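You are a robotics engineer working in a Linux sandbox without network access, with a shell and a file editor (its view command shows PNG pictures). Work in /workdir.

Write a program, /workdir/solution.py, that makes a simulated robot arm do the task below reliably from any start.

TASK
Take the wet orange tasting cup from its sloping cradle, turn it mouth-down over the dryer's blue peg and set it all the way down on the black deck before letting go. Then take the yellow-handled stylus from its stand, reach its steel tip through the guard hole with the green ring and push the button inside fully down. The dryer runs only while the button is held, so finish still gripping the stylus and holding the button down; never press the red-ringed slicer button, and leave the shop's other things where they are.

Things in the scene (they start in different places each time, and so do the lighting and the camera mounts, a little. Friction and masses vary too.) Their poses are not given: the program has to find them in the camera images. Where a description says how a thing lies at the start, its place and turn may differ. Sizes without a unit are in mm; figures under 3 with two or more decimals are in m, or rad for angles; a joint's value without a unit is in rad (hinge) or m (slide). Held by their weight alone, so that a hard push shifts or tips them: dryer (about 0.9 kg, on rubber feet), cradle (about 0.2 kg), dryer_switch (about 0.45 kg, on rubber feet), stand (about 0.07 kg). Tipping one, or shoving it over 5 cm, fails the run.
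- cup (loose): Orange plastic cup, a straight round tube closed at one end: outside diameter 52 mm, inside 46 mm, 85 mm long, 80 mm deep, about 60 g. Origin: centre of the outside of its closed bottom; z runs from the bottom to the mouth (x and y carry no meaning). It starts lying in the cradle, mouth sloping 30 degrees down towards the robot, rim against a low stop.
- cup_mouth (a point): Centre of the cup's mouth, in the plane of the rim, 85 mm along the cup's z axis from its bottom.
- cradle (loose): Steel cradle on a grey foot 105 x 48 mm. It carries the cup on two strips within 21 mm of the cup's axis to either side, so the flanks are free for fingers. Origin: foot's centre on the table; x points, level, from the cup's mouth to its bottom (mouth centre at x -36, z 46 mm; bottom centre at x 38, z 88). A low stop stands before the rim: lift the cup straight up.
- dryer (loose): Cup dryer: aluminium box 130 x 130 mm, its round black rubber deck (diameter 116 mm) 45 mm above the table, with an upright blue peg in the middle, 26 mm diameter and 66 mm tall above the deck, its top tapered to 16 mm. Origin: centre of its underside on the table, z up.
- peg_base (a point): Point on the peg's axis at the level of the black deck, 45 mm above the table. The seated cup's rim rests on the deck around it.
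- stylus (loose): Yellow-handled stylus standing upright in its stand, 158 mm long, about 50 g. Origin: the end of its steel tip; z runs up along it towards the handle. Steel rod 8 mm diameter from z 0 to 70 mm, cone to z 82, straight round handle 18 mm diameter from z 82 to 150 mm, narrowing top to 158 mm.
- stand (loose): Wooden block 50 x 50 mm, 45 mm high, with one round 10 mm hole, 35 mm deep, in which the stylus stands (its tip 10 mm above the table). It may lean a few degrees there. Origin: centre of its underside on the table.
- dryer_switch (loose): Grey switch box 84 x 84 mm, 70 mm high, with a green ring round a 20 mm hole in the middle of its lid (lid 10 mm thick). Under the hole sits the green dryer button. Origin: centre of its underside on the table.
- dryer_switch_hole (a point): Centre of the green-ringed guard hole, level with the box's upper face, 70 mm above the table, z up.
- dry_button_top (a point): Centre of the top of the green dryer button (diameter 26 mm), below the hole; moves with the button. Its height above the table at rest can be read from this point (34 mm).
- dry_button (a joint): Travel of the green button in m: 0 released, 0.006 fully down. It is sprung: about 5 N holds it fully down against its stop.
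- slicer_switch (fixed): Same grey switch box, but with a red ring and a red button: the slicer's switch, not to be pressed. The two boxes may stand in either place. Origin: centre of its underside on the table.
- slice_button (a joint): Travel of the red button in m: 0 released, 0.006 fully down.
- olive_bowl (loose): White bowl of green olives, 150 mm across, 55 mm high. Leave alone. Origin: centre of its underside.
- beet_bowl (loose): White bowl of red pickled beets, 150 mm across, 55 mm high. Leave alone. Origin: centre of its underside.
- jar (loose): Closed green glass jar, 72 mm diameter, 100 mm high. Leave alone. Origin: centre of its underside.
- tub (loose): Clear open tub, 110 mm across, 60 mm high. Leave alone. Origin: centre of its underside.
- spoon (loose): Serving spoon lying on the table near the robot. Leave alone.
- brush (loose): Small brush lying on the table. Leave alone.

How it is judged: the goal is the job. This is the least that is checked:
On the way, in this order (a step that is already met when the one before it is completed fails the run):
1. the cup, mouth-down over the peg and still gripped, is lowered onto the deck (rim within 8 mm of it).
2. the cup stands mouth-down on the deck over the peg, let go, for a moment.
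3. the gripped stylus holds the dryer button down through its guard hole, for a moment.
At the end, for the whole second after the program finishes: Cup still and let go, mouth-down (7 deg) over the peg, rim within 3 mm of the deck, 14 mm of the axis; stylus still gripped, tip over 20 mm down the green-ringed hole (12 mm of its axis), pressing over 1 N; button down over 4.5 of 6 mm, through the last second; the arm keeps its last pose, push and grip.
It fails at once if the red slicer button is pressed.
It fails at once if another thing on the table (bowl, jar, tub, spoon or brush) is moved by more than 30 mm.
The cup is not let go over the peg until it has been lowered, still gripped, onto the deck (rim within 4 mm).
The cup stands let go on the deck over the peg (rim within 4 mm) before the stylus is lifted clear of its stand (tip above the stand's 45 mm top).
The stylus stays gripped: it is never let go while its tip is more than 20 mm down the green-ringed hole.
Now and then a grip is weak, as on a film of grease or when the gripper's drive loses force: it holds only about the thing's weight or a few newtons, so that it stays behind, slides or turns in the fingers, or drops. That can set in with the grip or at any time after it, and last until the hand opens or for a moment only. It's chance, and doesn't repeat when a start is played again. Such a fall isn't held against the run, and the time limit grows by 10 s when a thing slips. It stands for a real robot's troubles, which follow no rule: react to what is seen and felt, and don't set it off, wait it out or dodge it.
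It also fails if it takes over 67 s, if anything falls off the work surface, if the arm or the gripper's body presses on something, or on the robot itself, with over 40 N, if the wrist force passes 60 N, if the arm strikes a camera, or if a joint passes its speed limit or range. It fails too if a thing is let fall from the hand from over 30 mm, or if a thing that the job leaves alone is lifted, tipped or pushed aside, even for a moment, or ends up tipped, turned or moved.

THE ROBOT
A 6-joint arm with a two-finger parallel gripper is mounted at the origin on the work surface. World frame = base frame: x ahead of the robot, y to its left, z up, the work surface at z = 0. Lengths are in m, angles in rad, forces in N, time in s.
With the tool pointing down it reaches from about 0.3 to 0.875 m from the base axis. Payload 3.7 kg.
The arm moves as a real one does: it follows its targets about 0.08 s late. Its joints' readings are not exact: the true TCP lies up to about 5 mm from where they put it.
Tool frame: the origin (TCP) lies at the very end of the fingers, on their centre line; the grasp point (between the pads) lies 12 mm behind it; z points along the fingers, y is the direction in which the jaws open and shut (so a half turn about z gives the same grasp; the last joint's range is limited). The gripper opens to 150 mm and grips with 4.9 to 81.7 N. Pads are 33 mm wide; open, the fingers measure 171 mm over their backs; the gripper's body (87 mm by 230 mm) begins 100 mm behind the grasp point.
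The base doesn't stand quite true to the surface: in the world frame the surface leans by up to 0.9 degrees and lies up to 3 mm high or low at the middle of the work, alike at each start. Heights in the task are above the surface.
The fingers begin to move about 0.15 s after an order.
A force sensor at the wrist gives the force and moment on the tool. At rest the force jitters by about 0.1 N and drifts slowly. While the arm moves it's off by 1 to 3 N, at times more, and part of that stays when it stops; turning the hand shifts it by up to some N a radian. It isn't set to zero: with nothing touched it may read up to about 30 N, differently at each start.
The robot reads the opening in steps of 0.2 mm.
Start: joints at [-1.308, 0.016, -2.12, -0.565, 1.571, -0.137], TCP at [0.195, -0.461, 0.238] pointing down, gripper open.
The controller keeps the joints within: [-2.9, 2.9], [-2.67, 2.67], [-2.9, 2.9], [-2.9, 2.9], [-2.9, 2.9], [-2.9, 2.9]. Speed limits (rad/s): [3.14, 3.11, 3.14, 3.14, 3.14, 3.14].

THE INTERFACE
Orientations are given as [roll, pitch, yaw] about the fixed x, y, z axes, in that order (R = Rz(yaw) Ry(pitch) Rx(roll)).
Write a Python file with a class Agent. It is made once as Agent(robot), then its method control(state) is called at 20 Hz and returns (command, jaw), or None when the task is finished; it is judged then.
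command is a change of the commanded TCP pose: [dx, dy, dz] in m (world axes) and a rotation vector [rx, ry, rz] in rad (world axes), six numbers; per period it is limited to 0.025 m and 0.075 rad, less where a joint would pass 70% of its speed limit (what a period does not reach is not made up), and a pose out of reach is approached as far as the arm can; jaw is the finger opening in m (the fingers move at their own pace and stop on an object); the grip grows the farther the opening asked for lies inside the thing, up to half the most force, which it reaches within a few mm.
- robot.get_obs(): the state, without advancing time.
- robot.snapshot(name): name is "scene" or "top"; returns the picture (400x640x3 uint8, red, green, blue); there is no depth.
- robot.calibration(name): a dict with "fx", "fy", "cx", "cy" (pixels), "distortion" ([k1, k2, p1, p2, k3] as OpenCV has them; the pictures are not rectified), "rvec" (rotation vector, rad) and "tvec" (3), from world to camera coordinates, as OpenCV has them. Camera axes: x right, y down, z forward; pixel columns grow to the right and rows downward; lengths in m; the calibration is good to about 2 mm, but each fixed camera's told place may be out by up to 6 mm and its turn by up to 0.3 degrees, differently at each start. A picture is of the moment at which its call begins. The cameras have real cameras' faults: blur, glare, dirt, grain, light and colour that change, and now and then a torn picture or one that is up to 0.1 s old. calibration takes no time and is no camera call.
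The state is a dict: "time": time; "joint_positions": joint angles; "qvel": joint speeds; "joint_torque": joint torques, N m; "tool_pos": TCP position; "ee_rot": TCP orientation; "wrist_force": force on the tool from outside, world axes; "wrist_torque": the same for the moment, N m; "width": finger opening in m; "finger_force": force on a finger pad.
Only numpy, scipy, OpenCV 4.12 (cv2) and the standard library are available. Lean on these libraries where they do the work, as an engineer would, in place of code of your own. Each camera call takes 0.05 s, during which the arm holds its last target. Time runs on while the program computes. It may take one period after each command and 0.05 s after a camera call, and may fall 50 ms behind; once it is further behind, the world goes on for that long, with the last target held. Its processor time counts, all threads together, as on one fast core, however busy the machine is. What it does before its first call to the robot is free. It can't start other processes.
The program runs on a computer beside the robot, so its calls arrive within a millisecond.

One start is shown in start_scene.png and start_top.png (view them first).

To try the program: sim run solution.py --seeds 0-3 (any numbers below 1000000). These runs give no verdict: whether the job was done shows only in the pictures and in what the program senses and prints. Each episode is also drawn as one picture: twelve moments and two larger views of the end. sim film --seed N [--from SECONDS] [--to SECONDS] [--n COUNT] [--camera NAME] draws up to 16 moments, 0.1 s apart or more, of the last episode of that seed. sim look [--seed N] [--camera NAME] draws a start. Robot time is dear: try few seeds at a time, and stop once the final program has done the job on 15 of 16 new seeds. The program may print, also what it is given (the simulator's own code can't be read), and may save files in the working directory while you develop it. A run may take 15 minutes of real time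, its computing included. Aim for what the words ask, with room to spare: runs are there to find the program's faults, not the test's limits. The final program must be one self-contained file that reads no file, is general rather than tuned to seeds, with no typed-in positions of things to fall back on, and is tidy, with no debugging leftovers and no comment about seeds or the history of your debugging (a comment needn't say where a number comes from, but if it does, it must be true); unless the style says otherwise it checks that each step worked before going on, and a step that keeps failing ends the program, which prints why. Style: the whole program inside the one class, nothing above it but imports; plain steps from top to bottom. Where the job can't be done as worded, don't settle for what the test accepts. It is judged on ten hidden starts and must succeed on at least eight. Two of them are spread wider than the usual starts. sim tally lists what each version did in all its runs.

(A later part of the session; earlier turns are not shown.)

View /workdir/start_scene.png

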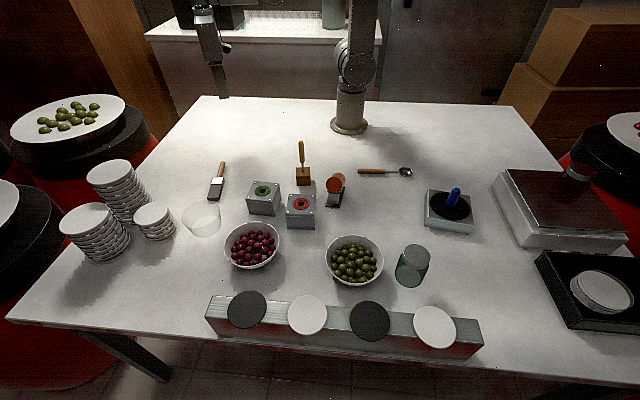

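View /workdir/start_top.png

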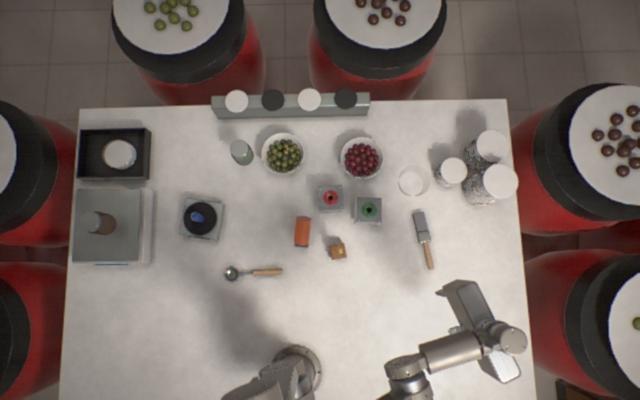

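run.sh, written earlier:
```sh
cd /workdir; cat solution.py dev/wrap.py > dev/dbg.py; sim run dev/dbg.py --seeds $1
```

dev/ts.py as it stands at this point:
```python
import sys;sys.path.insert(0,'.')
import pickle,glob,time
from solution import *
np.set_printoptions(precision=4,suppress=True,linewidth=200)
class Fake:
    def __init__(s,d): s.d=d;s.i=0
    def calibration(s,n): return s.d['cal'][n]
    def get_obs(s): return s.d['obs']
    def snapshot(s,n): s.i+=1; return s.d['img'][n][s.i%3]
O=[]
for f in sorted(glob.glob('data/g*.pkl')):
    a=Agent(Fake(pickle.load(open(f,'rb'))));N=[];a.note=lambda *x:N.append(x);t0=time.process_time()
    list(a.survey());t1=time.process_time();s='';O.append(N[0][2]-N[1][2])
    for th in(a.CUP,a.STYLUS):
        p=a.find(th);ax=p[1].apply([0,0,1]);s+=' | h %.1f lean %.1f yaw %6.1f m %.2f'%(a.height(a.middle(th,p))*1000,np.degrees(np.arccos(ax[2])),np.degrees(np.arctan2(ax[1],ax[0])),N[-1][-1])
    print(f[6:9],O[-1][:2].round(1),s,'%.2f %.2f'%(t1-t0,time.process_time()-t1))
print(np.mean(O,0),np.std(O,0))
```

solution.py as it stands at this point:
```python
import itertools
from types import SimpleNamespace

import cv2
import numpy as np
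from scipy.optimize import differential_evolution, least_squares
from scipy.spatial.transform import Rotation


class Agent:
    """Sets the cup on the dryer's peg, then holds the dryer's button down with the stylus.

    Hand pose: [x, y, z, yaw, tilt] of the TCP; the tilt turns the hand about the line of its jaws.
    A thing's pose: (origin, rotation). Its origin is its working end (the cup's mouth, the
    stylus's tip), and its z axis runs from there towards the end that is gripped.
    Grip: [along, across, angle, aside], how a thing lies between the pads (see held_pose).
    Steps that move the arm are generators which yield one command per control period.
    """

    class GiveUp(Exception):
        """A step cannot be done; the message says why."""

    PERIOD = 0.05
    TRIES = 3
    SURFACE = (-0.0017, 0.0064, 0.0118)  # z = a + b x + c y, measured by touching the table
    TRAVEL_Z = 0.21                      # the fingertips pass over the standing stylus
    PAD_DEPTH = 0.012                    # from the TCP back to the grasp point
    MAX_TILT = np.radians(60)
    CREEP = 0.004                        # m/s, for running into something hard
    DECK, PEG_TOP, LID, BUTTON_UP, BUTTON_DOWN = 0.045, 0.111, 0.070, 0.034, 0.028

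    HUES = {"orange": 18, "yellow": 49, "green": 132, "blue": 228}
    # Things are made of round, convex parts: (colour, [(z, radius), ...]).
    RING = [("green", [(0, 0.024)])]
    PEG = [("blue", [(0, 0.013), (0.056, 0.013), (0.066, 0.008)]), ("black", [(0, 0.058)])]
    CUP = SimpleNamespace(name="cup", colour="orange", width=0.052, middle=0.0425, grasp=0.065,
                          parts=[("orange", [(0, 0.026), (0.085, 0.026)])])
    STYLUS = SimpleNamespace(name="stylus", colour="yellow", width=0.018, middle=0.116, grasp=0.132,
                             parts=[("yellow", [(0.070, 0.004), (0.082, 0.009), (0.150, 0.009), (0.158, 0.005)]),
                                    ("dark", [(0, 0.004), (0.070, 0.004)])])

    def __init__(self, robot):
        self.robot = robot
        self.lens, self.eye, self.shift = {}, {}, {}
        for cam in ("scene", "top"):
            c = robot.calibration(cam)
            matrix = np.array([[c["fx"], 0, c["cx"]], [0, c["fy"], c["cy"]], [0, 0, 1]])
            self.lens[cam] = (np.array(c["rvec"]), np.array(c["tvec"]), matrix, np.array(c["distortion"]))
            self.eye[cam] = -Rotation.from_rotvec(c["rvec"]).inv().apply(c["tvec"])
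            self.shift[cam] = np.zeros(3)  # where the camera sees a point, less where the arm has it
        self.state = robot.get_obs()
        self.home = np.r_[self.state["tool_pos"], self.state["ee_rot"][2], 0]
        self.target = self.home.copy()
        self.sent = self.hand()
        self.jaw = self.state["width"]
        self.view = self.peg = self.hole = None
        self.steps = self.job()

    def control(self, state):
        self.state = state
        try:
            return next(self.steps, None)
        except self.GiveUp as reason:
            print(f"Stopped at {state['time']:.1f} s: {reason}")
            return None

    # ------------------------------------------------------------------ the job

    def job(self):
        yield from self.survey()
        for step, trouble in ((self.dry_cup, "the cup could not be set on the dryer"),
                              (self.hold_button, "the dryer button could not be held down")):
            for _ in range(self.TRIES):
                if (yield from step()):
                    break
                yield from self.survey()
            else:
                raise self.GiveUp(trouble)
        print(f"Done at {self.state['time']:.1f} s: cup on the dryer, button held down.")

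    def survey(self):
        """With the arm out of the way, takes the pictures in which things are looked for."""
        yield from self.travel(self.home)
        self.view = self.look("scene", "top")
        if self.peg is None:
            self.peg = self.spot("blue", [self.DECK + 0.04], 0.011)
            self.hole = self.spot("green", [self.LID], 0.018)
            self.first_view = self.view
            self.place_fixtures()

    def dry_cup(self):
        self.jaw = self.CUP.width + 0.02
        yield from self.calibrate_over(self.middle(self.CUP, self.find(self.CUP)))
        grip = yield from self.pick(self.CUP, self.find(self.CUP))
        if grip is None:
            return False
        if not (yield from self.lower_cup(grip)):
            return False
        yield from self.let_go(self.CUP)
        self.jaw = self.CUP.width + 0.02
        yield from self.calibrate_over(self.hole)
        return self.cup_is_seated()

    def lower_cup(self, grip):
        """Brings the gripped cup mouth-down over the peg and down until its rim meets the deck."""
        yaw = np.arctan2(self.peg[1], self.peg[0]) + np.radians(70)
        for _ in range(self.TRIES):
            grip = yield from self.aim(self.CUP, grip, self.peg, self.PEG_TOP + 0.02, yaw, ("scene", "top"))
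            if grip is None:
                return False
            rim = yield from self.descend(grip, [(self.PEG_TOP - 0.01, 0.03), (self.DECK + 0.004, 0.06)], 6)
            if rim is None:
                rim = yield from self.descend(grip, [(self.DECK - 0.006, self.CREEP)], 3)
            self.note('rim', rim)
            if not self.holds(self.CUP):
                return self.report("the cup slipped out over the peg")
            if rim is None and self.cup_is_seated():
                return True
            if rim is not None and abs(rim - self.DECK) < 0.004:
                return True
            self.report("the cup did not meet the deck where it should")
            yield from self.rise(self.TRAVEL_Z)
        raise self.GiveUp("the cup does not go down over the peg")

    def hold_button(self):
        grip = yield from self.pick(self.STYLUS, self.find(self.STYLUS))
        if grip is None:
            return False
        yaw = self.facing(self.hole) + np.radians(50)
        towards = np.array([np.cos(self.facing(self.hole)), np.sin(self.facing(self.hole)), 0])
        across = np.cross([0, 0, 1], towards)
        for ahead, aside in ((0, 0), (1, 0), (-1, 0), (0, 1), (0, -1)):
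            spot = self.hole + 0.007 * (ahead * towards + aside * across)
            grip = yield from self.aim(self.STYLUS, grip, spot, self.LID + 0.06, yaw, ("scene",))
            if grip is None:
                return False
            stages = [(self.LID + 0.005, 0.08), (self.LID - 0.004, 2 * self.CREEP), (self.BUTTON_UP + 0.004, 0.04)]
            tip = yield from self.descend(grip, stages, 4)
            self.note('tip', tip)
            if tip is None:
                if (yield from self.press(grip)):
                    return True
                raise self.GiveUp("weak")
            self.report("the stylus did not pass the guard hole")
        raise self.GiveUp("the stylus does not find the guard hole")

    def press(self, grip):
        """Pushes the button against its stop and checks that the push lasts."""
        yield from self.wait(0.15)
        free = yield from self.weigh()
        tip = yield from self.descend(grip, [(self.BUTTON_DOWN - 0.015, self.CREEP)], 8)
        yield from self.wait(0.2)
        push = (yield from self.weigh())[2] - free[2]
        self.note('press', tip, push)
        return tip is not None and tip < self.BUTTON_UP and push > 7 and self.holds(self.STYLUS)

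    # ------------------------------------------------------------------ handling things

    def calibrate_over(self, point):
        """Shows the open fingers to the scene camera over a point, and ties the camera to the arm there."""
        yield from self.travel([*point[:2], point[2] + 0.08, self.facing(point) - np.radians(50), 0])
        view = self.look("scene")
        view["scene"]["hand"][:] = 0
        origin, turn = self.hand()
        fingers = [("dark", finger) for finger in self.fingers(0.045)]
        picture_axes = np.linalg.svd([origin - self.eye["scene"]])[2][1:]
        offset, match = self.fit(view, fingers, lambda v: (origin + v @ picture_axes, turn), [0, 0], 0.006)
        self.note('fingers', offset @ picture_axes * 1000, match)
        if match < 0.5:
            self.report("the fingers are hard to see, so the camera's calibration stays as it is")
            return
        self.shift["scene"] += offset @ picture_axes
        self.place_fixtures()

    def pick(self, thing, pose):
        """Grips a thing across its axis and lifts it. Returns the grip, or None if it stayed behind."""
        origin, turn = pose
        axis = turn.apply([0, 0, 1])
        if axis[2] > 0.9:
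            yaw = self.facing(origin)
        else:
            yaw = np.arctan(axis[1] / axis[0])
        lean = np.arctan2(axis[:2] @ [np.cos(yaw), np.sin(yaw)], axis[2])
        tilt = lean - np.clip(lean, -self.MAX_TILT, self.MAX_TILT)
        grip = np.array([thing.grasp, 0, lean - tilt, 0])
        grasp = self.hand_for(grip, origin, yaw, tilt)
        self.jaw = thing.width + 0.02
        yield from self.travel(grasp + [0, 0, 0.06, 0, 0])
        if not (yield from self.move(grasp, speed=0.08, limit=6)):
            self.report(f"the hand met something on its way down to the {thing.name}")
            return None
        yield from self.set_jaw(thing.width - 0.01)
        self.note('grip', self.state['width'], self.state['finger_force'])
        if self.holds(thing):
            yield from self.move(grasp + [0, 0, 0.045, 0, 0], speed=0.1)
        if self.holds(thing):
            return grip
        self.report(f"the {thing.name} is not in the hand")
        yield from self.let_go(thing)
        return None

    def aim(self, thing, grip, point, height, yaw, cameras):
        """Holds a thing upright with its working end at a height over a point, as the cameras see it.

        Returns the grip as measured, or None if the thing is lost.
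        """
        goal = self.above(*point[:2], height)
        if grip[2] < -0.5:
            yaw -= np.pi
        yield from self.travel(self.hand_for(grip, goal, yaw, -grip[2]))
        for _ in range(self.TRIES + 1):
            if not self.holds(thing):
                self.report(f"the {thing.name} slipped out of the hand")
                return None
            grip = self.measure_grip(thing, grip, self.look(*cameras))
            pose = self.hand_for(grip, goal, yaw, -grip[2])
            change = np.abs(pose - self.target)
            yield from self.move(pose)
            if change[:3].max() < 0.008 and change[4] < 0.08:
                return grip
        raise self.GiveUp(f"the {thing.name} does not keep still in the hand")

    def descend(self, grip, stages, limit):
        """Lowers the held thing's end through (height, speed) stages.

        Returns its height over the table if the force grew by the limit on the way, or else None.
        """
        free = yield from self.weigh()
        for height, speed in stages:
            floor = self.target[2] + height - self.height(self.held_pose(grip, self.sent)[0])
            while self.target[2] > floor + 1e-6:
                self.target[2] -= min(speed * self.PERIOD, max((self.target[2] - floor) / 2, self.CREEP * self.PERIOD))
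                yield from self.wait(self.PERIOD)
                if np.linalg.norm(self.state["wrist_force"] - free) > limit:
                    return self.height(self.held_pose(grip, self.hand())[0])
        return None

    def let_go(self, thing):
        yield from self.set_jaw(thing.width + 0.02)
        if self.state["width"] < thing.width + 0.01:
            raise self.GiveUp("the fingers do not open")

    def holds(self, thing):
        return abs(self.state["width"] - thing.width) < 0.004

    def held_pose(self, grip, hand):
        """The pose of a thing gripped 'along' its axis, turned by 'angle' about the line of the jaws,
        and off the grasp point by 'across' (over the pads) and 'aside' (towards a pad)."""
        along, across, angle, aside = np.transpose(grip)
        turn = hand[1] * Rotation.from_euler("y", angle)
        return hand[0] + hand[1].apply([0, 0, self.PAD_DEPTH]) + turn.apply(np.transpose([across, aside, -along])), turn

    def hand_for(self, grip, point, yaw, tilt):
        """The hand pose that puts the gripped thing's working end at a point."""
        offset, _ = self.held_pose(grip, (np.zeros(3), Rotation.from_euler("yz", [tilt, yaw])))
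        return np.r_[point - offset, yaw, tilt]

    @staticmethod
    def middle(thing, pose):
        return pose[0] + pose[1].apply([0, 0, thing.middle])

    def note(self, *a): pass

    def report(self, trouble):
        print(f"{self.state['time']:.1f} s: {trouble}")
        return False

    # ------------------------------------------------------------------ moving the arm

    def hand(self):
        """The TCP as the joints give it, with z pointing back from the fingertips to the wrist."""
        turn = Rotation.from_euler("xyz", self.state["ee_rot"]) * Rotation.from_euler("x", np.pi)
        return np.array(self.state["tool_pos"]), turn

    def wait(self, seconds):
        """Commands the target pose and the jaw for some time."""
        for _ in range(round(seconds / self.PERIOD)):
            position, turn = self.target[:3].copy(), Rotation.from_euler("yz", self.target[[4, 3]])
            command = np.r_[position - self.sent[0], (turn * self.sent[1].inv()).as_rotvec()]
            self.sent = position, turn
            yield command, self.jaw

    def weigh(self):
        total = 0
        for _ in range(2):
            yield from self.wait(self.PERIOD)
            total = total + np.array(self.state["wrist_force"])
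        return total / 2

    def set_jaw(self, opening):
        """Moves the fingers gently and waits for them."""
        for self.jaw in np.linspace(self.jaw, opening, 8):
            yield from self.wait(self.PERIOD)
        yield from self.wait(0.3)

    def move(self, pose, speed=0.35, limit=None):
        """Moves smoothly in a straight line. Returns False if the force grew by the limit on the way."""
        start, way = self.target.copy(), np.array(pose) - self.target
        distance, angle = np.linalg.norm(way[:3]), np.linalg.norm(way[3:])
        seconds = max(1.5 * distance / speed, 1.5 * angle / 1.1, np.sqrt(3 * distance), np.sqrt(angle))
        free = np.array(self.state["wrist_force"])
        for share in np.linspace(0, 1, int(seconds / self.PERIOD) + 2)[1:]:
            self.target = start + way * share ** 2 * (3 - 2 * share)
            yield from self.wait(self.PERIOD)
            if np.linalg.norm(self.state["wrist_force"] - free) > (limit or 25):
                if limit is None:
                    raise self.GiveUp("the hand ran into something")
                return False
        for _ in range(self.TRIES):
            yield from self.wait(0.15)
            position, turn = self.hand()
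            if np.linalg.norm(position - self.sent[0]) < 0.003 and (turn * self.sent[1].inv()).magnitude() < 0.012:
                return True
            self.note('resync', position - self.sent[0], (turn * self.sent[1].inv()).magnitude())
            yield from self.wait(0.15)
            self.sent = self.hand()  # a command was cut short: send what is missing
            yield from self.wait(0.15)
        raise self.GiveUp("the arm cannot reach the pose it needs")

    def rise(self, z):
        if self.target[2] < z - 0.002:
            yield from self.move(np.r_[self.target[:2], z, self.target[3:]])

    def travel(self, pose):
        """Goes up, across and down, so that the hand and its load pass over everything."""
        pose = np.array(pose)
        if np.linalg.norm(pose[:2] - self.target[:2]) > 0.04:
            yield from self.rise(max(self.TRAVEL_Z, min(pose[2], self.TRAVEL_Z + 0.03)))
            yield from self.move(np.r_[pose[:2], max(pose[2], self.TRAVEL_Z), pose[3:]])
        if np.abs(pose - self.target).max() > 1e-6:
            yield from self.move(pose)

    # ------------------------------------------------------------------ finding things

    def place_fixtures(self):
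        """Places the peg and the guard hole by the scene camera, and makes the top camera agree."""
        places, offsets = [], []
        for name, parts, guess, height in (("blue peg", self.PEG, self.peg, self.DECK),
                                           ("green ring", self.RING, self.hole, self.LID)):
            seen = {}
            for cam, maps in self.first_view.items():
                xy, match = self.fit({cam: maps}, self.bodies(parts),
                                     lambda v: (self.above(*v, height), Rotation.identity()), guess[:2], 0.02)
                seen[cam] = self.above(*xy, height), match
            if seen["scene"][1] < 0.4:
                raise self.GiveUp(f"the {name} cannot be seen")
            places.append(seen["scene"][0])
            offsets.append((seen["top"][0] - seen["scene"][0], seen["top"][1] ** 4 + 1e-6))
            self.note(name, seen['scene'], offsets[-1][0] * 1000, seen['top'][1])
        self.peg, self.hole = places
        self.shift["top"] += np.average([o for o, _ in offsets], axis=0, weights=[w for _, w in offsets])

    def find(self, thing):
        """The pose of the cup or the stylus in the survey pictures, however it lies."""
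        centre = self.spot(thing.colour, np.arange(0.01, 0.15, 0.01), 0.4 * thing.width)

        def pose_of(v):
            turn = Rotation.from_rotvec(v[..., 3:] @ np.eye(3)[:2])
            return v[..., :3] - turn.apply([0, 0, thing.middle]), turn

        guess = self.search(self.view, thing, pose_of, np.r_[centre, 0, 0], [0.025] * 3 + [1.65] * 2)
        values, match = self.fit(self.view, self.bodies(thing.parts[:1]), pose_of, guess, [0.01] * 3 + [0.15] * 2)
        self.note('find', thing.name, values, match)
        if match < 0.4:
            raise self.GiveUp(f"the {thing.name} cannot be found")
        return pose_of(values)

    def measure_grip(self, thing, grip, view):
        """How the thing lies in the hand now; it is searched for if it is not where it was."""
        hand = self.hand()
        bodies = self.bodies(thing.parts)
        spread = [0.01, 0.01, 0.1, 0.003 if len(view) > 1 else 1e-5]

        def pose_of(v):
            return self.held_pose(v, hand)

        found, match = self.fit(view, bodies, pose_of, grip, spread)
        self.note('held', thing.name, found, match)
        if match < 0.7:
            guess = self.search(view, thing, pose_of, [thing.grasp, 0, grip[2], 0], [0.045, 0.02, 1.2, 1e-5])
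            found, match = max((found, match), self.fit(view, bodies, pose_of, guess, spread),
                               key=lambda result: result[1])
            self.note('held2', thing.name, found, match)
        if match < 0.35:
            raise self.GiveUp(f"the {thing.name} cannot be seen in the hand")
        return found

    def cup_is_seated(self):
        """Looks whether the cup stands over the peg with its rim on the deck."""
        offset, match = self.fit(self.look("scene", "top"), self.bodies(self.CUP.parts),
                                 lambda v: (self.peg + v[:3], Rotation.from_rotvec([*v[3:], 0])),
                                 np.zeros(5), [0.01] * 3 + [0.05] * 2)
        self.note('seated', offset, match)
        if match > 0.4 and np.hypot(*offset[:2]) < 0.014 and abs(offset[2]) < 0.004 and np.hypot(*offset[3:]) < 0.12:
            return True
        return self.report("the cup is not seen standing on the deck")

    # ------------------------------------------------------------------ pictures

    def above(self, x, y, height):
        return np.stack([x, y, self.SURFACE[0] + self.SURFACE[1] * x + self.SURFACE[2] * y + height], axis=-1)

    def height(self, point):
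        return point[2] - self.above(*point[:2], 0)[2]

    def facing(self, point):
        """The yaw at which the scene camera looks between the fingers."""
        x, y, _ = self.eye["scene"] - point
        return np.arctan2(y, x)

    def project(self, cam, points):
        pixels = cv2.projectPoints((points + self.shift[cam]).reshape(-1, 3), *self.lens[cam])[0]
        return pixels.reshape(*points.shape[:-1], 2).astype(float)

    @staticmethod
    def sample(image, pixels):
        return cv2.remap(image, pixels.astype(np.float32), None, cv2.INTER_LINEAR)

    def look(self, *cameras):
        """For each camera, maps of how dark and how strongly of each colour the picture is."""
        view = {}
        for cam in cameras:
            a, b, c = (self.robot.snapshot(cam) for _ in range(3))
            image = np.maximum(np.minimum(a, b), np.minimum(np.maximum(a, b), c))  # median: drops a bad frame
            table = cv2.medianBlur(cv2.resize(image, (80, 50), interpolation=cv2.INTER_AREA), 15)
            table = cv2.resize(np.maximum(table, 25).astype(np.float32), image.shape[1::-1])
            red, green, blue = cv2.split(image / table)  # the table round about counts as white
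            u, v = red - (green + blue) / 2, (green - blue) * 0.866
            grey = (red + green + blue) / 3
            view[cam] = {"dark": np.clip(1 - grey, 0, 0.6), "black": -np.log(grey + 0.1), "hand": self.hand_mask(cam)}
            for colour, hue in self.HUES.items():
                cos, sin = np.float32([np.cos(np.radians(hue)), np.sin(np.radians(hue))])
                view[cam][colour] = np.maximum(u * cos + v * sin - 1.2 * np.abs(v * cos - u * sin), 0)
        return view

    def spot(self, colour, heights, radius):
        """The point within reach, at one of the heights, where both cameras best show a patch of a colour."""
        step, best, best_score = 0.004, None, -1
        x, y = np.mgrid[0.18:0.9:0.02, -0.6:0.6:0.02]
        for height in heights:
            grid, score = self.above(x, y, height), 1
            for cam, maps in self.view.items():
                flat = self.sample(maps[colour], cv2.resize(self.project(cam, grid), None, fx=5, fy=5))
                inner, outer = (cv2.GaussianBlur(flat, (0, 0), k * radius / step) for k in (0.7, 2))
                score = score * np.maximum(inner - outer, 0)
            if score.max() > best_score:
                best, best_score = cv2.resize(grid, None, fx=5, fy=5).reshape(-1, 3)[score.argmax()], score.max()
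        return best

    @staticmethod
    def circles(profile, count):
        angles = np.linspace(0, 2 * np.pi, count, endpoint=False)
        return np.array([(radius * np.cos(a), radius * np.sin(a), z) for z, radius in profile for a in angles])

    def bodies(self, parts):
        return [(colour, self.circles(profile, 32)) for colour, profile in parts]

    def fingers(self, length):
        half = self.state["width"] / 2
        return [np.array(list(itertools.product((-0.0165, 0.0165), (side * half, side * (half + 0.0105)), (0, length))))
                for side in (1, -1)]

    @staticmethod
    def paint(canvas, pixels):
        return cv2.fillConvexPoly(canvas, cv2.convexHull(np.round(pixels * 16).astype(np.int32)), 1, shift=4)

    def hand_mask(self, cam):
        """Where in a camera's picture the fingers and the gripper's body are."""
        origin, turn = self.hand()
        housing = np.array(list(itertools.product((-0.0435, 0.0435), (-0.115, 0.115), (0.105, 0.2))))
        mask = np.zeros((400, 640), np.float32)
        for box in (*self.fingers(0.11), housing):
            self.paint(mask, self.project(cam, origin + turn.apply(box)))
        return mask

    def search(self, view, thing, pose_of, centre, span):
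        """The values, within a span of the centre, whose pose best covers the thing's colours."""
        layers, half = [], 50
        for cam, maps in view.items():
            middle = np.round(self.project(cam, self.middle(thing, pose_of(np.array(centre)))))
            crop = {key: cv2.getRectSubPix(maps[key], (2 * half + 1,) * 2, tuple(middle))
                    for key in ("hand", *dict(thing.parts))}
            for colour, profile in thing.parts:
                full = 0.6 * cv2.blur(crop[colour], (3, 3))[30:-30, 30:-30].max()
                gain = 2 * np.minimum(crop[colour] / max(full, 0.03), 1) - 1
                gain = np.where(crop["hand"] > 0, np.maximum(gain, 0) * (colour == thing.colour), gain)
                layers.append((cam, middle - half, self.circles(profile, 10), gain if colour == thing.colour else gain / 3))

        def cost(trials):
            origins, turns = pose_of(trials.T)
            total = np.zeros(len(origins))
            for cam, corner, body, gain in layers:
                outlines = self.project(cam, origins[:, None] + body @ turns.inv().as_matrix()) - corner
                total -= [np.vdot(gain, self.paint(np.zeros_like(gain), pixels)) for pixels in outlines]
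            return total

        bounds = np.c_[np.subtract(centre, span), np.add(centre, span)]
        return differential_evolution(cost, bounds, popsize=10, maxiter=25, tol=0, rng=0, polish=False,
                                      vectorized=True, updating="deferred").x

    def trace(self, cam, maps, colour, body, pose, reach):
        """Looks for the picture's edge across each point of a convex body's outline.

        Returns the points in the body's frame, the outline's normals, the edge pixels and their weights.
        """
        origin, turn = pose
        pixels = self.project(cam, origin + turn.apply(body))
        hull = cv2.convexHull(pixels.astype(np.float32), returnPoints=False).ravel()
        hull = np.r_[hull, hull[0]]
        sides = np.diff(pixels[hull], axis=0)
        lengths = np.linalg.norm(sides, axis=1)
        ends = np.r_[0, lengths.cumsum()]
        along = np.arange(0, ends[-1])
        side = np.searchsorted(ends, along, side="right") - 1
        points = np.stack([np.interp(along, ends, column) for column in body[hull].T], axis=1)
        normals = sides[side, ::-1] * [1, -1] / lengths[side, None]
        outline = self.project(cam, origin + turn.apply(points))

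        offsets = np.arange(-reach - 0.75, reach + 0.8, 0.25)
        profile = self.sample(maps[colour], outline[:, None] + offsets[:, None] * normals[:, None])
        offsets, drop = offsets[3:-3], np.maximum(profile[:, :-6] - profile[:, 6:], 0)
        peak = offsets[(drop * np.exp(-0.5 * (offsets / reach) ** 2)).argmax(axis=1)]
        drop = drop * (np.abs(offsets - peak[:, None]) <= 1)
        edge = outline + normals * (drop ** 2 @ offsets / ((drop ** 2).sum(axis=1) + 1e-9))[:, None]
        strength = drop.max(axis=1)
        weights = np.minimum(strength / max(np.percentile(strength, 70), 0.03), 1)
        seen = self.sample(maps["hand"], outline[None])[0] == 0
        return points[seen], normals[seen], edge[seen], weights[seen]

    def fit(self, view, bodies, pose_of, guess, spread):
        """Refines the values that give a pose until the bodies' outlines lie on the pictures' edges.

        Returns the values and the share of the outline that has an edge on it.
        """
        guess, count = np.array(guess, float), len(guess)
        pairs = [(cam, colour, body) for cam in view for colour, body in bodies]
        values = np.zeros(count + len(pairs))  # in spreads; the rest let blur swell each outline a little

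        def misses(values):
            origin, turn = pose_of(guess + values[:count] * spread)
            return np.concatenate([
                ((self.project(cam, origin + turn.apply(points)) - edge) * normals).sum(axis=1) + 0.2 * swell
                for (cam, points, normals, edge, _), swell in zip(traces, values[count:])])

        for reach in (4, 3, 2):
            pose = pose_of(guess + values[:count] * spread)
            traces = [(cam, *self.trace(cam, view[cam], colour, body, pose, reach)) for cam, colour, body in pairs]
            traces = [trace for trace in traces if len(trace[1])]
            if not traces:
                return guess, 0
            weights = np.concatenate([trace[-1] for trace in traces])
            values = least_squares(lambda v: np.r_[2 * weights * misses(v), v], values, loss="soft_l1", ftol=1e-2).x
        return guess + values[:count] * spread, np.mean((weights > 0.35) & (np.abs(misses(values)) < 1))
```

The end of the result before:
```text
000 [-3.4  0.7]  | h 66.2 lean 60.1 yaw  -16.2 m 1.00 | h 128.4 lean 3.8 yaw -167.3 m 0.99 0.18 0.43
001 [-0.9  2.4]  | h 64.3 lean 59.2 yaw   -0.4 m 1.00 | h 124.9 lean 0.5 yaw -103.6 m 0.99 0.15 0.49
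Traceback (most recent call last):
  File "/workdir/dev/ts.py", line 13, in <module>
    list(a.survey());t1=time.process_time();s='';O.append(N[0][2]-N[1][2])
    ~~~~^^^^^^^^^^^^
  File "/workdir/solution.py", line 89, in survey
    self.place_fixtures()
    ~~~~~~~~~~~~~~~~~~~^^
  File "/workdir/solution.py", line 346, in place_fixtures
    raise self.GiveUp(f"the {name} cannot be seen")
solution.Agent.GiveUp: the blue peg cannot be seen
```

```bash
cd /workdir; cat > dev/tp.py <<'E'
exec(open('dev/ts.py').read().split('O=[]')[0])
tiles=[]
for f in sorted(glob.glob('data/g*.pkl')):
    d=pickle.load(open(f,'rb'));a=Agent(Fake(d));a.view=a.look('scene','top');g=a.spot('blue',[.085],.011);s='';h=a.spot('green',[.07],.018)
    r=[a.fit({cam:a.view[cam]},a.bodies(a.RING),lambda v:(a.above(*v,.07),Rotation.identity()),h[:2],.02)[0] for cam in a.view];R={}
    for cam in a.view:
        v=g[:2]
        for nm,parts in(('peg',a.PEG[:1]),('both',a.PEG),('deck',a.PEG[1:])):
            v,m=a.fit({cam:a.view[cam]},a.bodies(parts),lambda v:(a.above(*v,.045),Rotation.identity()),v,.02);R[cam,nm]=v
            s+=f' {nm} {((v-g[:2])*1000).round(1)} {m:.2f}'
        s+=' |'
    print(f[6:9],s,((R['top','both']-R['scene','both']-r[1]+r[0])*1000).round(1))
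E
python3 dev/tp.py
```

```text
000  peg [ 0.5 -4.4] 0.62 both [ 3.5 -5.6] 0.73 deck [ 4.2 -5. ] 0.78 | peg [-0.9 -7.3] 0.57 both [-3.1 -9.3] 0.87 deck [-3.2 -9.2] 1.00 | [-3.4  0.8]
001  peg [ 18.7 -10.4] 1.00 both [ 20.2 -10.7] 0.95 deck [ 20.5 -10.5] 0.92 | peg [ 4.9 -1.4] 0.81 both [ 6.2 -1.4] 0.93 deck [ 6.4 -1.4] 0.99 | [-0.9  2.4]
002  peg [4.9 0.5] 0.41 both [ 3.3 -6.2] 0.38 deck [ 2.3 -9.3] 0.38 | peg [-3.8  1.1] 0.39 both [-6.9  8.1] 0.32 deck [-22.4  13.3] 0.39 | [-15.1  17.4]
003  peg [-6.1  1.4] 0.93 both [-3.6  0.3] 0.91 deck [-3.3  0.3] 0.90 | peg [-0.8 -0.4] 0.60 both [ 0.1 -0.3] 0.90 deck [ 0.2 -0.3] 1.00 | [ 0.2 -3.2]
004  peg [-0.2  1.6] 0.98 both [1.7 1.6] 0.91 deck [2.2 2. ] 0.92 | peg [-1.3  3.6] 1.00 both [-1.  3.] 1.00 deck [-0.9  2.9] 1.00 | [-2.5 -0.7]
005  peg [-1.5  1.8] 0.76 both [-0.2  1.9] 0.87 deck [0.1 2.2] 0.92 | peg [0.2 0.6] 1.00 both [-0.   0.5] 1.00 deck [-0.1  0.5] 1.00 | [-2.5 -4. ]
006  peg [-2.1 -0.9] 1.00 both [-0.9 -1.4] 0.93 deck [-0.6 -1.4] 0.91 | peg [-3.1 -5.5] 1.00 both [-3.5 -5.2] 1.00 deck [-3.6 -5.1] 1.00 | [-4.3 -0.1]
007  peg [ 1.9 -3.4] 0.84 both [ 2.8 -4. ] 0.88 deck [ 2.8 -4.2] 0.91 | peg [ 0.4 -2.6] 0.77 both [ 0.7 -3.3] 0.94 deck [ 0.8 -3.4] 1.00 | [ 0.4 -3.7]
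008  peg [-4.9  1.9] 0.72 both [-3.2  1. ] 0.90 deck [-3.  1.] 0.95 | peg [2.4 3.5] 0.94 both [3.4 2.5] 1.00 deck [3.7 2.4] 1.00 | [ 1.  -0.7]
009  peg [13.3 -0.4] 0.91 both [15.1 -0.8] 0.90 deck [15.4 -0.8] 0.90 | peg [ 0.6 -0.3] 1.00 both [0.5 0.3] 1.00 deck [0.4 0.4] 1.00 | [-5.1  4.2]
010  peg [ 7.5 -3.1] 1.00 both [ 9.5 -3.7] 0.95 deck [ 9.8 -3.6] 0.92 | peg [-0.6 -5. ] 1.00 both [ 1.  -4.8] 1.00 deck [ 1.3 -4.8] 1.00 | [-2.3  0.4]
011  peg [11.4 -1.9] 0.79 both [13.7 -1.9] 0.84 deck [14.  -1.5] 0.90 | peg [3.4 3.5] 1.00 both [3.7 4.5] 1.00 deck [3.8 4.7] 1.00 | [-4.3  0.9]
012  peg [14.2 -3.9] 0.95 both [15.7 -4. ] 0.92 deck [16.  -3.7] 0.91 | peg [4.1 4.2] 1.00 both [3.6 5. ] 1.00 deck [3.4 5.1] 1.00 | [-4.6  5.2]
013  peg [0.7 1.5] 1.00 both [2.3 1.3] 0.93 deck [3.  1.5] 0.88 | peg [1.5 2.3] 1.00 both [1.4 3.5] 1.00 deck [1.3 3.6] 1.00 | [0.1 0. ]
014  peg [-2.  -1.9] 0.79 both [-0.8 -2.6] 0.87 deck [-0.6 -2.6] 0.91 | peg [3.2 4.9] 0.92 both [4.1 5.4] 0.97 deck [4.2 5.4] 1.00 | [-2.9  3.9]
015  peg [ 2.8 -0.3] 0.95 both [ 4.2 -0.6] 0.90 deck [ 4.8 -0.5] 0.87 | peg [-0.9  0.9] 1.00 both [-1.5  2.5] 1.00 deck [-1.7  2.8] 1.00 | [-2.9  5. ]
016  peg [17.3 -4.6] 1.00 both [18.4 -4.8] 0.95 deck [18.7 -4.8] 0.93 | peg [ 3.3 -1.8] 1.00 both [ 4.6 -1. ] 1.00 deck [ 4.8 -1. ] 1.00 | [-1.7 -0.1]
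017  peg [11.8  2.7] 0.88 both [13.1  2.8] 0.91 deck [13.3  3. ] 0.92 | peg [-2.9 -4.6] 1.00 both [-3. -4.] 1.00 deck [-3.  -3.9] 1.00 | [-0.6  6.9]
018  peg [15.7 -5.5] 0.86 both [17.4 -5.5] 0.86 deck [17.9 -5.1] 0.92 | peg [ 7.  -4.5] 1.00 both [ 7.8 -4.6] 1.00 deck [ 8.  -4.7] 1.00 | [-1.7  2.4]
019  peg [-3.7  1.6] 0.93 both [-1.5  1.2] 0.90 deck [-1.1  1.3] 0.91 | peg [2.4 3.9] 1.00 both [1.8 4.8] 1.00 deck [1.5 5. ] 1.00 | [-3.  -1.5]
020  peg [-4.2 -0.4] 0.92 both [-0.9 -2.9] 0.82 deck [-0.5 -3.1] 0.90 | peg [-3.8 -7.1] 1.00 both [-3.8 -6.2] 1.00 deck [-3.8 -6.1] 1.00 | [-3.6  2.3]
021  peg [6.3 1.4] 0.66 both [8.2 1.5] 0.83 deck [8.4 2. ] 0.90 | peg [ 0.2 -1.9] 1.00 both [ 0.7 -0.2] 1.00 deck [0.8 0.1] 1.00 | [-8.6  3.1]
022  peg [-4.4 -2.3] 0.95 both [-3.3 -2.2] 0.88 deck [-1.7  0.3] 0.69 | peg [5.7 5.4] 1.00 both [3.8 5.1] 1.00 deck [3.4 5.2] 1.00 | [0.6 0.6]
023  peg [-4.3  0.7] 1.00 both [-2.3  0.2] 0.94 deck [-1.8  0.4] 0.91 | peg [-0.3 -2.6] 1.00 both [-1.7 -2.4] 0.96 deck [-2.  -2.2] 1.00 | [-0.5  3.2]
024  peg [14.3 -8. ] 0.89 both [15.4 -8.3] 0.89 deck [15.6 -8.2] 0.91 | peg [ 2.5 -2. ] 1.00 both [ 2.1 -2.6] 1.00 deck [ 2.  -2.6] 1.00 | [-4.   2.9]
025  peg [6.9 0. ] 1.00 both [8.5 0.3] 0.92 deck [8.8 0.6] 0.92 | peg [-3.5 -0.2] 1.00 both [-3.3  2.2] 0.98 deck [-3.4  2.5] 1.00 | [-5.  -0.3]
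026  peg [15.  -3.1] 0.71 both [15.8 -2.5] 0.84 deck [16.  -1.9] 0.91 | peg [ 1.9 -2. ] 1.00 both [ 2.6 -0.8] 1.00 deck [ 2.6 -0.6] 1.00 | [-0.1  3. ]
027  peg [0.8 1.4] 1.00 both [2.  1.1] 0.91 deck [2.5 1.4] 0.85 | peg [-1.4 -2.9] 1.00 both [-3.4 -3.4] 1.00 deck [-3.6 -3.3] 1.00 | [-2.5  4.5]
```

```bash
cd /workdir; sed -i 's/self.spot("blue", \[self.DECK + 0.04\], 0.011)/self.spot("blue", np.linspace(self.DECK + 0.03, self.PEG_TOP, 4), 0.011)/; s/for reach in (4, 3, 2)/for reach in (6, 4, 3, 2)/' solution.py;  OMP_NUM_THREADS=1 python3 dev/ts.py
```

```text
000 [-3.4  0.7]  | h 66.2 lean 59.9 yaw  -16.0 m 1.00 | h 128.3 lean 3.5 yaw -167.7 m 0.97 0.29 0.49
001 [-0.9  2.4]  | h 64.4 lean 59.2 yaw   -0.4 m 1.00 | h 124.9 lean 0.6 yaw -101.1 m 0.97 0.16 0.46
Traceback (most recent call last):
  File "/workdir/dev/ts.py", line 13, in <module>
    list(a.survey());t1=time.process_time();s='';O.append(N[0][2]-N[1][2])
    ~~~~^^^^^^^^^^^^
  File "/workdir/solution.py", line 89, in survey
    self.place_fixtures()
    ~~~~~~~~~~~~~~~~~~~^^
  File "/workdir/solution.py", line 346, in place_fixtures
    raise self.GiveUp(f"the {name} cannot be seen")
solution.Agent.GiveUp: the blue peg cannot be seen
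```

```bash
cd /workdir; cat > dev/tp2.py <<'E'
exec(open('dev/ts.py').read().split('O=[]')[0])
d=pickle.load(open(sorted(glob.glob('data/g*.pkl'))[2],'rb'));a=Agent(Fake(d));a.view=a.look('scene','top')
for h in(.075,.085,.1,.11): print(a.spot('blue',[h],.011))
cv2.imwrite('pics/t.png',np.vstack([np.hstack([d['img'][c][0][...,::-1],cv2.cvtColor((a.view[c]['blue']*700).clip(0,255).astype(np.uint8),8)]) for c in a.view]))
E
python3 dev/tp2.py
```

View /workdir/pics/t.png

```text
[ 0.88   -0.048   0.0784]
[ 0.88   -0.052   0.0883]
[ 0.88   -0.056   0.1033]
[ 0.88   -0.06    0.1132]
```

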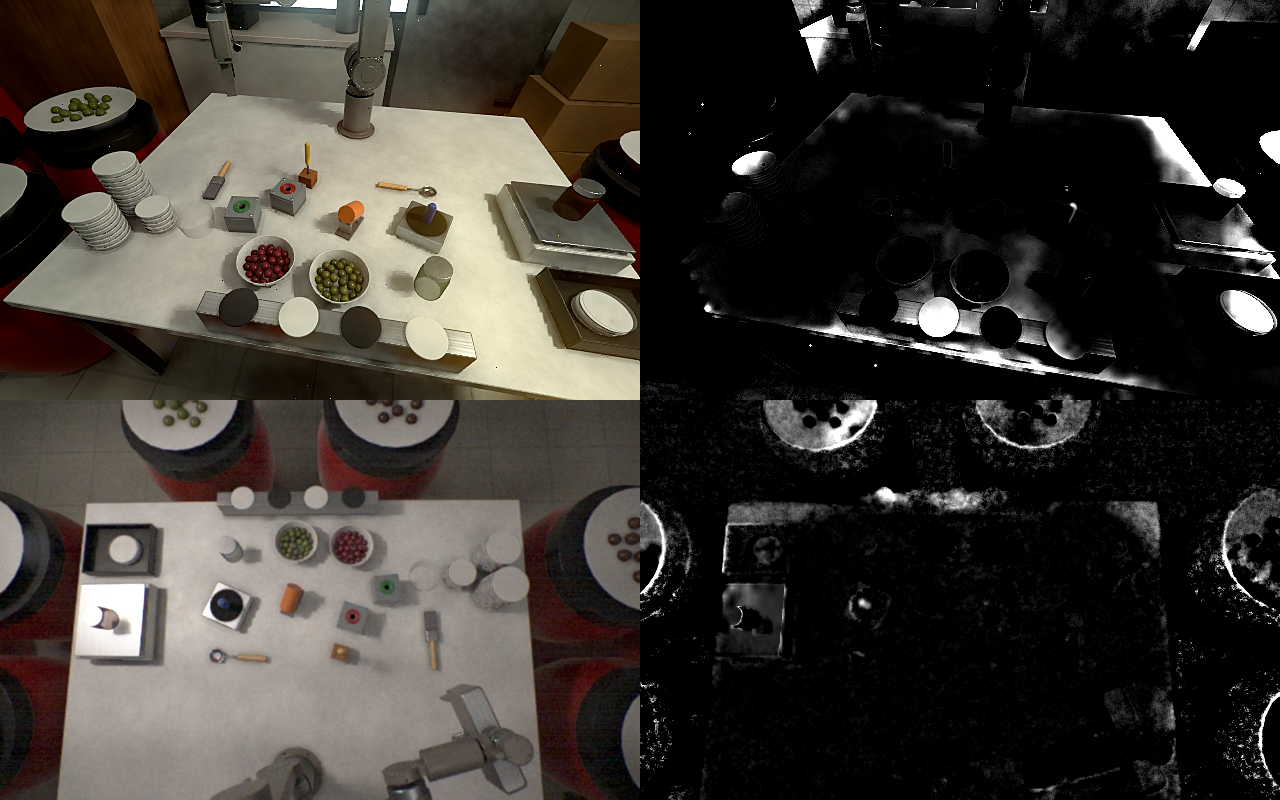

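```bash
cd /workdir; cat > dev/ed.py <<'E'
s=open('/workdir/solution.py').read()
def rep(a,b):
    global s
    assert s.count(a)>=1,a
    s=s.replace(a,b)
def between(a,b,new):
    global s
    i=s.index(a);j=s.index(b,i);s=s[:i]+new+s[j:]
def save(): open('/workdir/solution.py','w').write(s)
E
python3 - <<'E'
exec(open('dev/ed.py').read())
between("            table = cv2.medianBlur","            u, v = red","            red, green, blue = cv2.split(image / self.table_colour(cam, image))\n")
between("    def spot(","    @staticmethod\n    def circles",'''    def table_colour(self, cam, image):
        """The bare table's colour all over a picture, to be taken as white."""
        small = cv2.resize(image, None, fx=1 / 8, fy=1 / 8, interpolation=cv2.INTER_AREA).astype(np.float32)
        corners = np.array(list(itertools.product(*self.WORK_AREA, [0])))
        area = self.paint(np.zeros(small.shape[:2], np.uint8), self.project(cam, corners) / 8) > 0
        usual = np.maximum(np.median(small[area], axis=0), 1)
        ratio = small / usual
        bare = np.float32(area & (ratio.min(axis=2) > 0.65) & (np.ptp(ratio, axis=2) < 0.2))[..., None].repeat(3, axis=2)
        local = (cv2.GaussianBlur(small * bare, (0, 0), 3) + 0.02 * usual) / (cv2.GaussianBlur(bare, (0, 0), 3) + 0.02)
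        return cv2.resize(local, image.shape[1::-1])

    def spot(self, patches, lifts=(0,)):
        """Where both cameras best show the (colour, height, radius) patches, raised by one of the lifts.

        Returns the centre of the first patch.
        """
        step, found = 0.004, []
        x, y = np.meshgrid(*(np.arange(low, high, 5 * step) for low, high in self.WORK_AREA))
        for lift in lifts:
            score = 1
            for (colour, height, radius), cam in itertools.product(patches, self.view):
                pixels = cv2.resize(self.project(cam, self.above(x, y, height + lift)), None, fx=5, fy=5)
                flat = self.sample(self.view[cam][colour], pixels)
                inner, outer = (cv2.GaussianBlur(flat, (0, 0), k * radius / step) for k in (0.7, 2))
                score = score * np.maximum(inner - outer, 0)
            grid = cv2.resize(self.above(x, y, patches[0][1] + lift), None, fx=5, fy=5)
            found.append((score.max(), grid.reshape(-1, 3)[score.argmax()]))
        return max(found, key=lambda item: item[0])[1]

''')
rep('self.spot("blue", np.linspace(self.DECK + 0.03, self.PEG_TOP, 4), 0.011)','self.spot([("blue", self.PEG_TOP - 0.015, 0.011), ("black", self.DECK, 0.04)])')
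rep('self.spot("green", [self.LID], 0.018)','self.spot([("green", self.LID, 0.018)])')
rep('self.spot(thing.colour, np.arange(0.01, 0.15, 0.01), 0.4 * thing.width)','self.spot([(thing.colour, 0, 0.4 * thing.width)], lifts=np.arange(0.01, 0.15, 0.01))')
rep("    TRAVEL_Z =","    WORK_AREA = ((0.18, 0.86), (-0.56, 0.56))\n    TRAVEL_Z =")
save()
E
OMP_NUM_THREADS=1 python3 dev/ts.py
```

```text
000 [-3.7  0.9]  | h 66.1 lean 60.1 yaw  -16.3 m 1.00 | h 128.3 lean 3.7 yaw -167.6 m 0.99 0.19 0.58
001 [-0.8  2.8]  | h 64.5 lean 59.2 yaw   -0.4 m 1.00 | h 125.1 lean 0.5 yaw -103.7 m 1.00 0.18 0.50
002 [0.  2.4]  | h 66.1 lean 60.0 yaw  -22.9 m 1.00 | h 126.7 lean 1.2 yaw -141.7 m 1.00 0.15 0.52
003 [ 0.3 -3.2]  | h 64.8 lean 59.8 yaw   12.0 m 0.92 | h 127.4 lean 1.6 yaw -144.0 m 1.00 0.19 0.57
004 [-2.7 -0.6]  | h 64.6 lean 59.8 yaw  -10.1 m 0.99 | h 124.5 lean 0.3 yaw -165.4 m 1.00 0.17 0.56
005 [-2.7 -4. ]  | h 66.1 lean 60.2 yaw  -14.2 m 0.97 | h 128.2 lean 1.3 yaw -149.8 m 1.00 0.18 0.56
006 [-4.3  0.1]  | h 67.4 lean 59.2 yaw   16.4 m 0.93 | h 129.0 lean 2.2 yaw -153.5 m 1.00 0.17 0.57
007 [ 0.5 -3.8]  | h 66.6 lean 60.8 yaw  -22.3 m 1.00 | h 128.5 lean 1.5 yaw -142.0 m 1.00 0.18 0.54
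008 [ 1.  -0.6]  | h 66.6 lean 59.0 yaw   15.0 m 0.98 | h 127.1 lean 1.9 yaw -153.4 m 0.99 0.14 0.51
009 [-5.   4.2]  | h 65.8 lean 60.2 yaw  -13.2 m 1.00 | h 123.7 lean 0.2 yaw  -76.0 m 0.95 0.19 0.60
010 [-2.3  0.4]  | h 64.6 lean 59.3 yaw   13.3 m 1.00 | h 126.8 lean 1.1 yaw -116.3 m 1.00 0.17 0.53
011 [-4.5  1.1]  | h 68.1 lean 59.6 yaw  -23.9 m 1.00 | h 127.3 lean 1.1 yaw  -12.4 m 1.00 0.14 0.49
012 [-4.6  5.3]  | h 66.3 lean 60.0 yaw  -15.8 m 0.92 | h 125.6 lean 1.1 yaw -166.1 m 0.93 0.16 0.50
013 [0.3 0. ]  | h 65.9 lean 59.0 yaw    7.3 m 0.99 | h 127.1 lean 0.3 yaw  141.8 m 0.96 0.17 0.53
014 [-2.9  3.9]  | h 65.8 lean 60.0 yaw  -26.8 m 0.98 | h 125.5 lean 0.6 yaw -102.9 m 1.00 0.13 0.54
015 [-2.8  5.1]  | h 60.1 lean 32.6 yaw  -10.1 m 0.86 | h 126.8 lean 2.7 yaw -157.5 m 0.96 0.17 0.49
016 [-1.7 -0. ]  | h 65.2 lean 60.1 yaw   -5.9 m 0.99 | h 126.4 lean 0.9 yaw -128.1 m 1.00 0.15 0.50
017 [-0.7  7.1]  | h 61.4 lean 32.5 yaw    6.9 m 0.94 | h 124.6 lean 0.8 yaw -152.6 m 1.00 0.15 0.47
018 [-1.8  2.3]  | h 65.9 lean 59.0 yaw    9.2 m 1.00 | h 123.8 lean 5.6 yaw -169.4 m 1.00 0.14 0.50
019 [-3.  -1.6]  | h 67.1 lean 60.3 yaw   -9.4 m 0.98 | h 128.5 lean 0.9 yaw -159.7 m 1.00 0.15 0.52
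020 [-3.7  2.3]  | h 66.1 lean 58.8 yaw   12.3 m 0.94 | h 126.6 lean 1.6 yaw -150.4 m 1.00 0.17 0.51
021 [-8.5  3. ]  | h 65.5 lean 58.6 yaw   17.5 m 0.98 | h 125.3 lean 1.1 yaw -128.7 m 0.94 0.17 0.52
022 [0.7 0.6]  | h 66.5 lean 60.1 yaw  -23.6 m 1.00 | h 125.4 lean 0.8 yaw -148.8 m 1.00 0.18 0.51
023 [0.  2.8]  | h 65.7 lean 59.4 yaw  -16.5 m 0.93 | h 127.2 lean 2.4 yaw -167.3 m 1.00 0.14 0.47
024 [-4.   2.9]  | h 66.8 lean 60.1 yaw  -18.8 m 1.00 | h 127.3 lean 3.7 yaw -156.3 m 1.00 0.18 0.56
025 [-5.1 -0.3]  | h 66.4 lean 58.7 yaw    9.4 m 0.98 | h 128.5 lean 0.8 yaw  156.1 m 1.00 0.15 0.50
026 [-0.  3.]  | h 65.7 lean 59.8 yaw  -13.5 m 1.00 | h 125.1 lean 0.9 yaw -138.9 m 1.00 0.15 0.51
027 [-2.6  4.6]  | h 66.5 lean 58.9 yaw  -11.3 m 0.99 | h 126.6 lean 0.5 yaw -152.4 m 0.93 0.15 0.48
[-2.3067  1.4612  0.0025] [2.2247 2.6962 0.0317]
```

```bash
cd /workdir; python3 - <<'E'
exec(open('dev/ed.py').read())
between("    def find(self","    def measure_grip",'''    def find(self, thing):
        """The pose of the cup or the stylus in the survey pictures: in its holder, or else lying anyhow."""
        x, y, z = self.spot([(thing.colour, 0, 0.4 * thing.width)], lifts=np.arange(0.01, 0.15, 0.01))
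        in_holder = [*self.above(x, y, thing.start_height), thing.start_lean, 0], [0.02, 0.02, 0.003, 0.03, 1]
        anyhow = [x, y, z, 0.85, 0], [0.035, 0.035, 0.025, 0.85, np.pi]

        def pose_of(v):
            turn = Rotation.from_euler("yz", v[..., 3:])
            return v[..., :3] - turn.apply([0, 0, thing.middle]), turn

        def nudged(v):
            turn = rough[1] * Rotation.from_rotvec([*v[3:], 0])
            return self.middle(thing, rough) + v[:3] - turn.apply([0, 0, thing.middle]), turn

        results = []
        for centre, span in (in_holder, anyhow, anyhow):
            rough = pose_of(self.search(self.view, thing, pose_of, centre, span))
            nudge, match = self.fit(self.view, self.bodies(thing.parts[:1]), nudged, np.zeros(5), [0.005] * 3 + [0.05] * 2)
            results.append((match, nudged(nudge)))
            self.note('find', thing.name, self.middle(thing, results[-1][1]), results[-1][1][1].apply([0, 0, 1]), match)
            if match > 0.8:
                break
        match, pose = max(results, key=lambda result: result[0])
        if match < 0.4:
            raise self.GiveUp(f"the {thing.name} cannot be found")
        return pose

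''')
rep("grasp=0.065,\n","grasp=0.065,\n                          start_height=0.067, start_lean=np.radians(60),\n")
rep("grasp=0.132,\n","grasp=0.132,\n                             start_height=0.126, start_lean=0,\n")
rep("rng=0","rng=self.random")
rep("        self.view = self.peg","        self.random = np.random.default_rng(0)\n        self.view = self.peg")
save()
E
OMP_NUM_THREADS=1 python3 dev/ts.py | cut -c 18-; sh dev/run.sh 0-1
```

```text
| h 66.1 lean 60.1 yaw  -16.3 m 1.00 | h 128.2 lean 3.4 yaw -167.5 m 0.97 0.15 0.47
| h 64.5 lean 59.3 yaw   -0.3 m 1.00 | h 125.1 lean 0.6 yaw  -98.9 m 1.00 0.16 0.45
h 66.2 lean 59.9 yaw  -22.8 m 1.00 | h 126.7 lean 0.8 yaw -122.8 m 1.00 0.12 0.56
| h 64.8 lean 59.8 yaw   12.0 m 0.92 | h 127.4 lean 1.2 yaw -130.9 m 1.00 0.17 0.55
| h 64.6 lean 59.6 yaw  -10.0 m 0.99 | h 124.3 lean 0.4 yaw -170.5 m 1.00 0.14 0.45
| h 66.1 lean 60.1 yaw  -14.1 m 0.97 | h 128.6 lean 1.3 yaw -147.1 m 1.00 0.15 0.48
| h 67.5 lean 59.2 yaw   16.4 m 0.93 | h 128.9 lean 1.7 yaw -149.6 m 1.00 0.14 0.46
| h 66.6 lean 60.7 yaw  -22.1 m 1.00 | h 128.7 lean 1.2 yaw -137.8 m 1.00 0.14 0.45
| h 66.6 lean 59.2 yaw   15.3 m 0.97 | h 127.0 lean 1.8 yaw -153.5 m 1.00 0.12 0.40
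| h 65.8 lean 60.1 yaw  -13.3 m 1.00 | h 123.8 lean 0.3 yaw  -30.6 m 0.95 0.17 0.50
| h 64.6 lean 59.3 yaw   13.3 m 1.00 | h 126.8 lean 1.0 yaw -103.0 m 1.00 0.15 0.49
| h 68.1 lean 59.6 yaw  -23.8 m 0.99 | h 127.3 lean 1.0 yaw  -16.1 m 1.00 0.15 0.44
| h 66.2 lean 60.0 yaw  -15.7 m 0.92 | h 125.5 lean 0.7 yaw -161.8 m 0.93 0.14 0.47
h 66.1 lean 59.0 yaw    7.1 m 0.99 | h 127.0 lean 0.4 yaw  158.3 m 0.97 0.14 0.48
| h 65.8 lean 59.9 yaw  -26.6 m 0.98 | h 125.4 lean 0.5 yaw  -91.0 m 1.00 0.15 0.55
| h 65.9 lean 59.2 yaw   -3.0 m 0.98 | h 126.8 lean 2.0 yaw -151.6 m 0.96 0.16 0.52
| h 65.0 lean 60.0 yaw   -5.9 m 0.99 | h 126.7 lean 0.7 yaw -113.8 m 1.00 0.17 0.50
| h 66.5 lean 58.2 yaw    6.3 m 0.99 | h 124.4 lean 0.5 yaw -140.1 m 0.99 0.17 0.46
| h 66.1 lean 58.8 yaw    9.2 m 1.00 | h 123.9 lean 1.3 yaw  -18.8 m 1.00 0.15 0.49
| h 67.1 lean 60.3 yaw   -9.4 m 0.98 | h 128.5 lean 1.1 yaw -158.0 m 1.00 0.14 0.48
| h 66.1 lean 58.9 yaw   12.3 m 0.94 | h 126.6 lean 1.6 yaw -149.5 m 1.00 0.14 0.47
| h 65.4 lean 58.6 yaw   17.4 m 0.98 | h 125.2 lean 0.9 yaw -125.4 m 0.95 0.14 0.47
h 66.5 lean 60.0 yaw  -23.2 m 1.00 | h 125.4 lean 0.7 yaw -140.1 m 1.00 0.16 0.53
h 65.7 lean 59.4 yaw  -16.5 m 0.93 | h 127.2 lean 2.2 yaw -167.5 m 1.00 0.16 0.46
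| h 66.9 lean 60.0 yaw  -18.7 m 1.00 | h 127.2 lean 2.8 yaw -151.3 m 1.00 0.17 0.45
| h 66.4 lean 58.7 yaw    9.6 m 0.98 | h 128.6 lean 1.2 yaw  170.2 m 1.00 0.15 0.48
h 65.7 lean 59.6 yaw  -13.3 m 1.00 | h 125.1 lean 0.7 yaw -134.8 m 1.00 0.13 0.45
| h 66.5 lean 58.8 yaw  -11.4 m 0.99 | h 126.5 lean 0.4 yaw -143.3 m 0.93 0.15 0.58
 0.0025] [2.2247 2.6962 0.0317]
seed 0: stopped at 0.30 s: the program stopped with an error, or used up its computing time (0.3 s)
  peaks (forces smoothed over 0.04 s; joint_speed as a share of its limit): {'wrist_N': 0.02, 'joint_speed': 0.0}
  printed:
    Traceback (most recent call last):
      File "/workdir/dev/dbg.py", line 606, in control
        s.log.append((st,s.target.copy(),s.jaw));c=_Base.control(s,st)
                                                   ~~~~~~~~~~~~~^^^^^^
      File "/workdir/dev/dbg.py", line 66, in control
        return next(self.steps, None)
      File "/workdir/dev/dbg.py", line 74, in job
        yield from self.survey()
      File "/workdir/dev/dbg.py", line 93, in survey
        self.place_fixtures()
        ~~~~~~~~~~~~~~~~~~~^^
      File "/workdir/dev/dbg.py", line 346, in place_fixtures
        xy, match = self.fit({cam: maps}, self.bodies(parts),
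                    ~~~~~~~~^^^^^^^^^^^^^^^^^^^^^^^^^^^^^^^^^
      File "/workdir/dev/dbg.py", line 602, in fit
        v,m=_Base.fit(s,view,bodies,pose_of,guess,spread,held);o,R=pose_of(v)
            ~~~~~~~~~^^^^^^^^^^^^^^^^^^^^^^^^^^^^^^^^^^^^^^^^^
    TypeError: Agent.fit() takes 6 positional arguments but 7 were given
seed 1: stopped at 0.30 s: the program stopped with an error, or used up its computing time (0.3 s)
  peaks (forces smoothed over 0.04 s; joint_speed as a share of its limit): {'wrist_N': 0.02, 'joint_speed': 0.0}
  printed:
    Traceback (most recent call last):
      File "/workdir/dev/dbg.py", line 606, in control
        s.log.append((st,s.target.copy(),s.jaw));c=_Base.control(s,st)
                                                   ~~~~~~~~~~~~~^^^^^^
      File "/workdir/dev/dbg.py", line 66, in control
        return next(self.steps, None)
      File "/workdir/dev/dbg.py", line 74, in job
        yield from self.survey()
      File "/workdir/dev/dbg.py", line 93, in survey
        self.place_fixtures()
        ~~~~~~~~~~~~~~~~~~~^^
      File "/workdir/dev/dbg.py", line 346, in place_fixtures
        xy, match = self.fit({cam: maps}, self.bodies(parts),
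                    ~~~~~~~~^^^^^^^^^^^^^^^^^^^^^^^^^^^^^^^^^
      File "/workdir/dev/dbg.py", line 602, in fit
        v,m=_Base.fit(s,view,bodies,pose_of,guess,spread,held);o,R=pose_of(v)
            ~~~~~~~~~^^^^^^^^^^^^^^^^^^^^^^^^^^^^^^^^^^^^^^^^^
    TypeError: Agent.fit() takes 6 positional arguments but 7 were given
2 run
```

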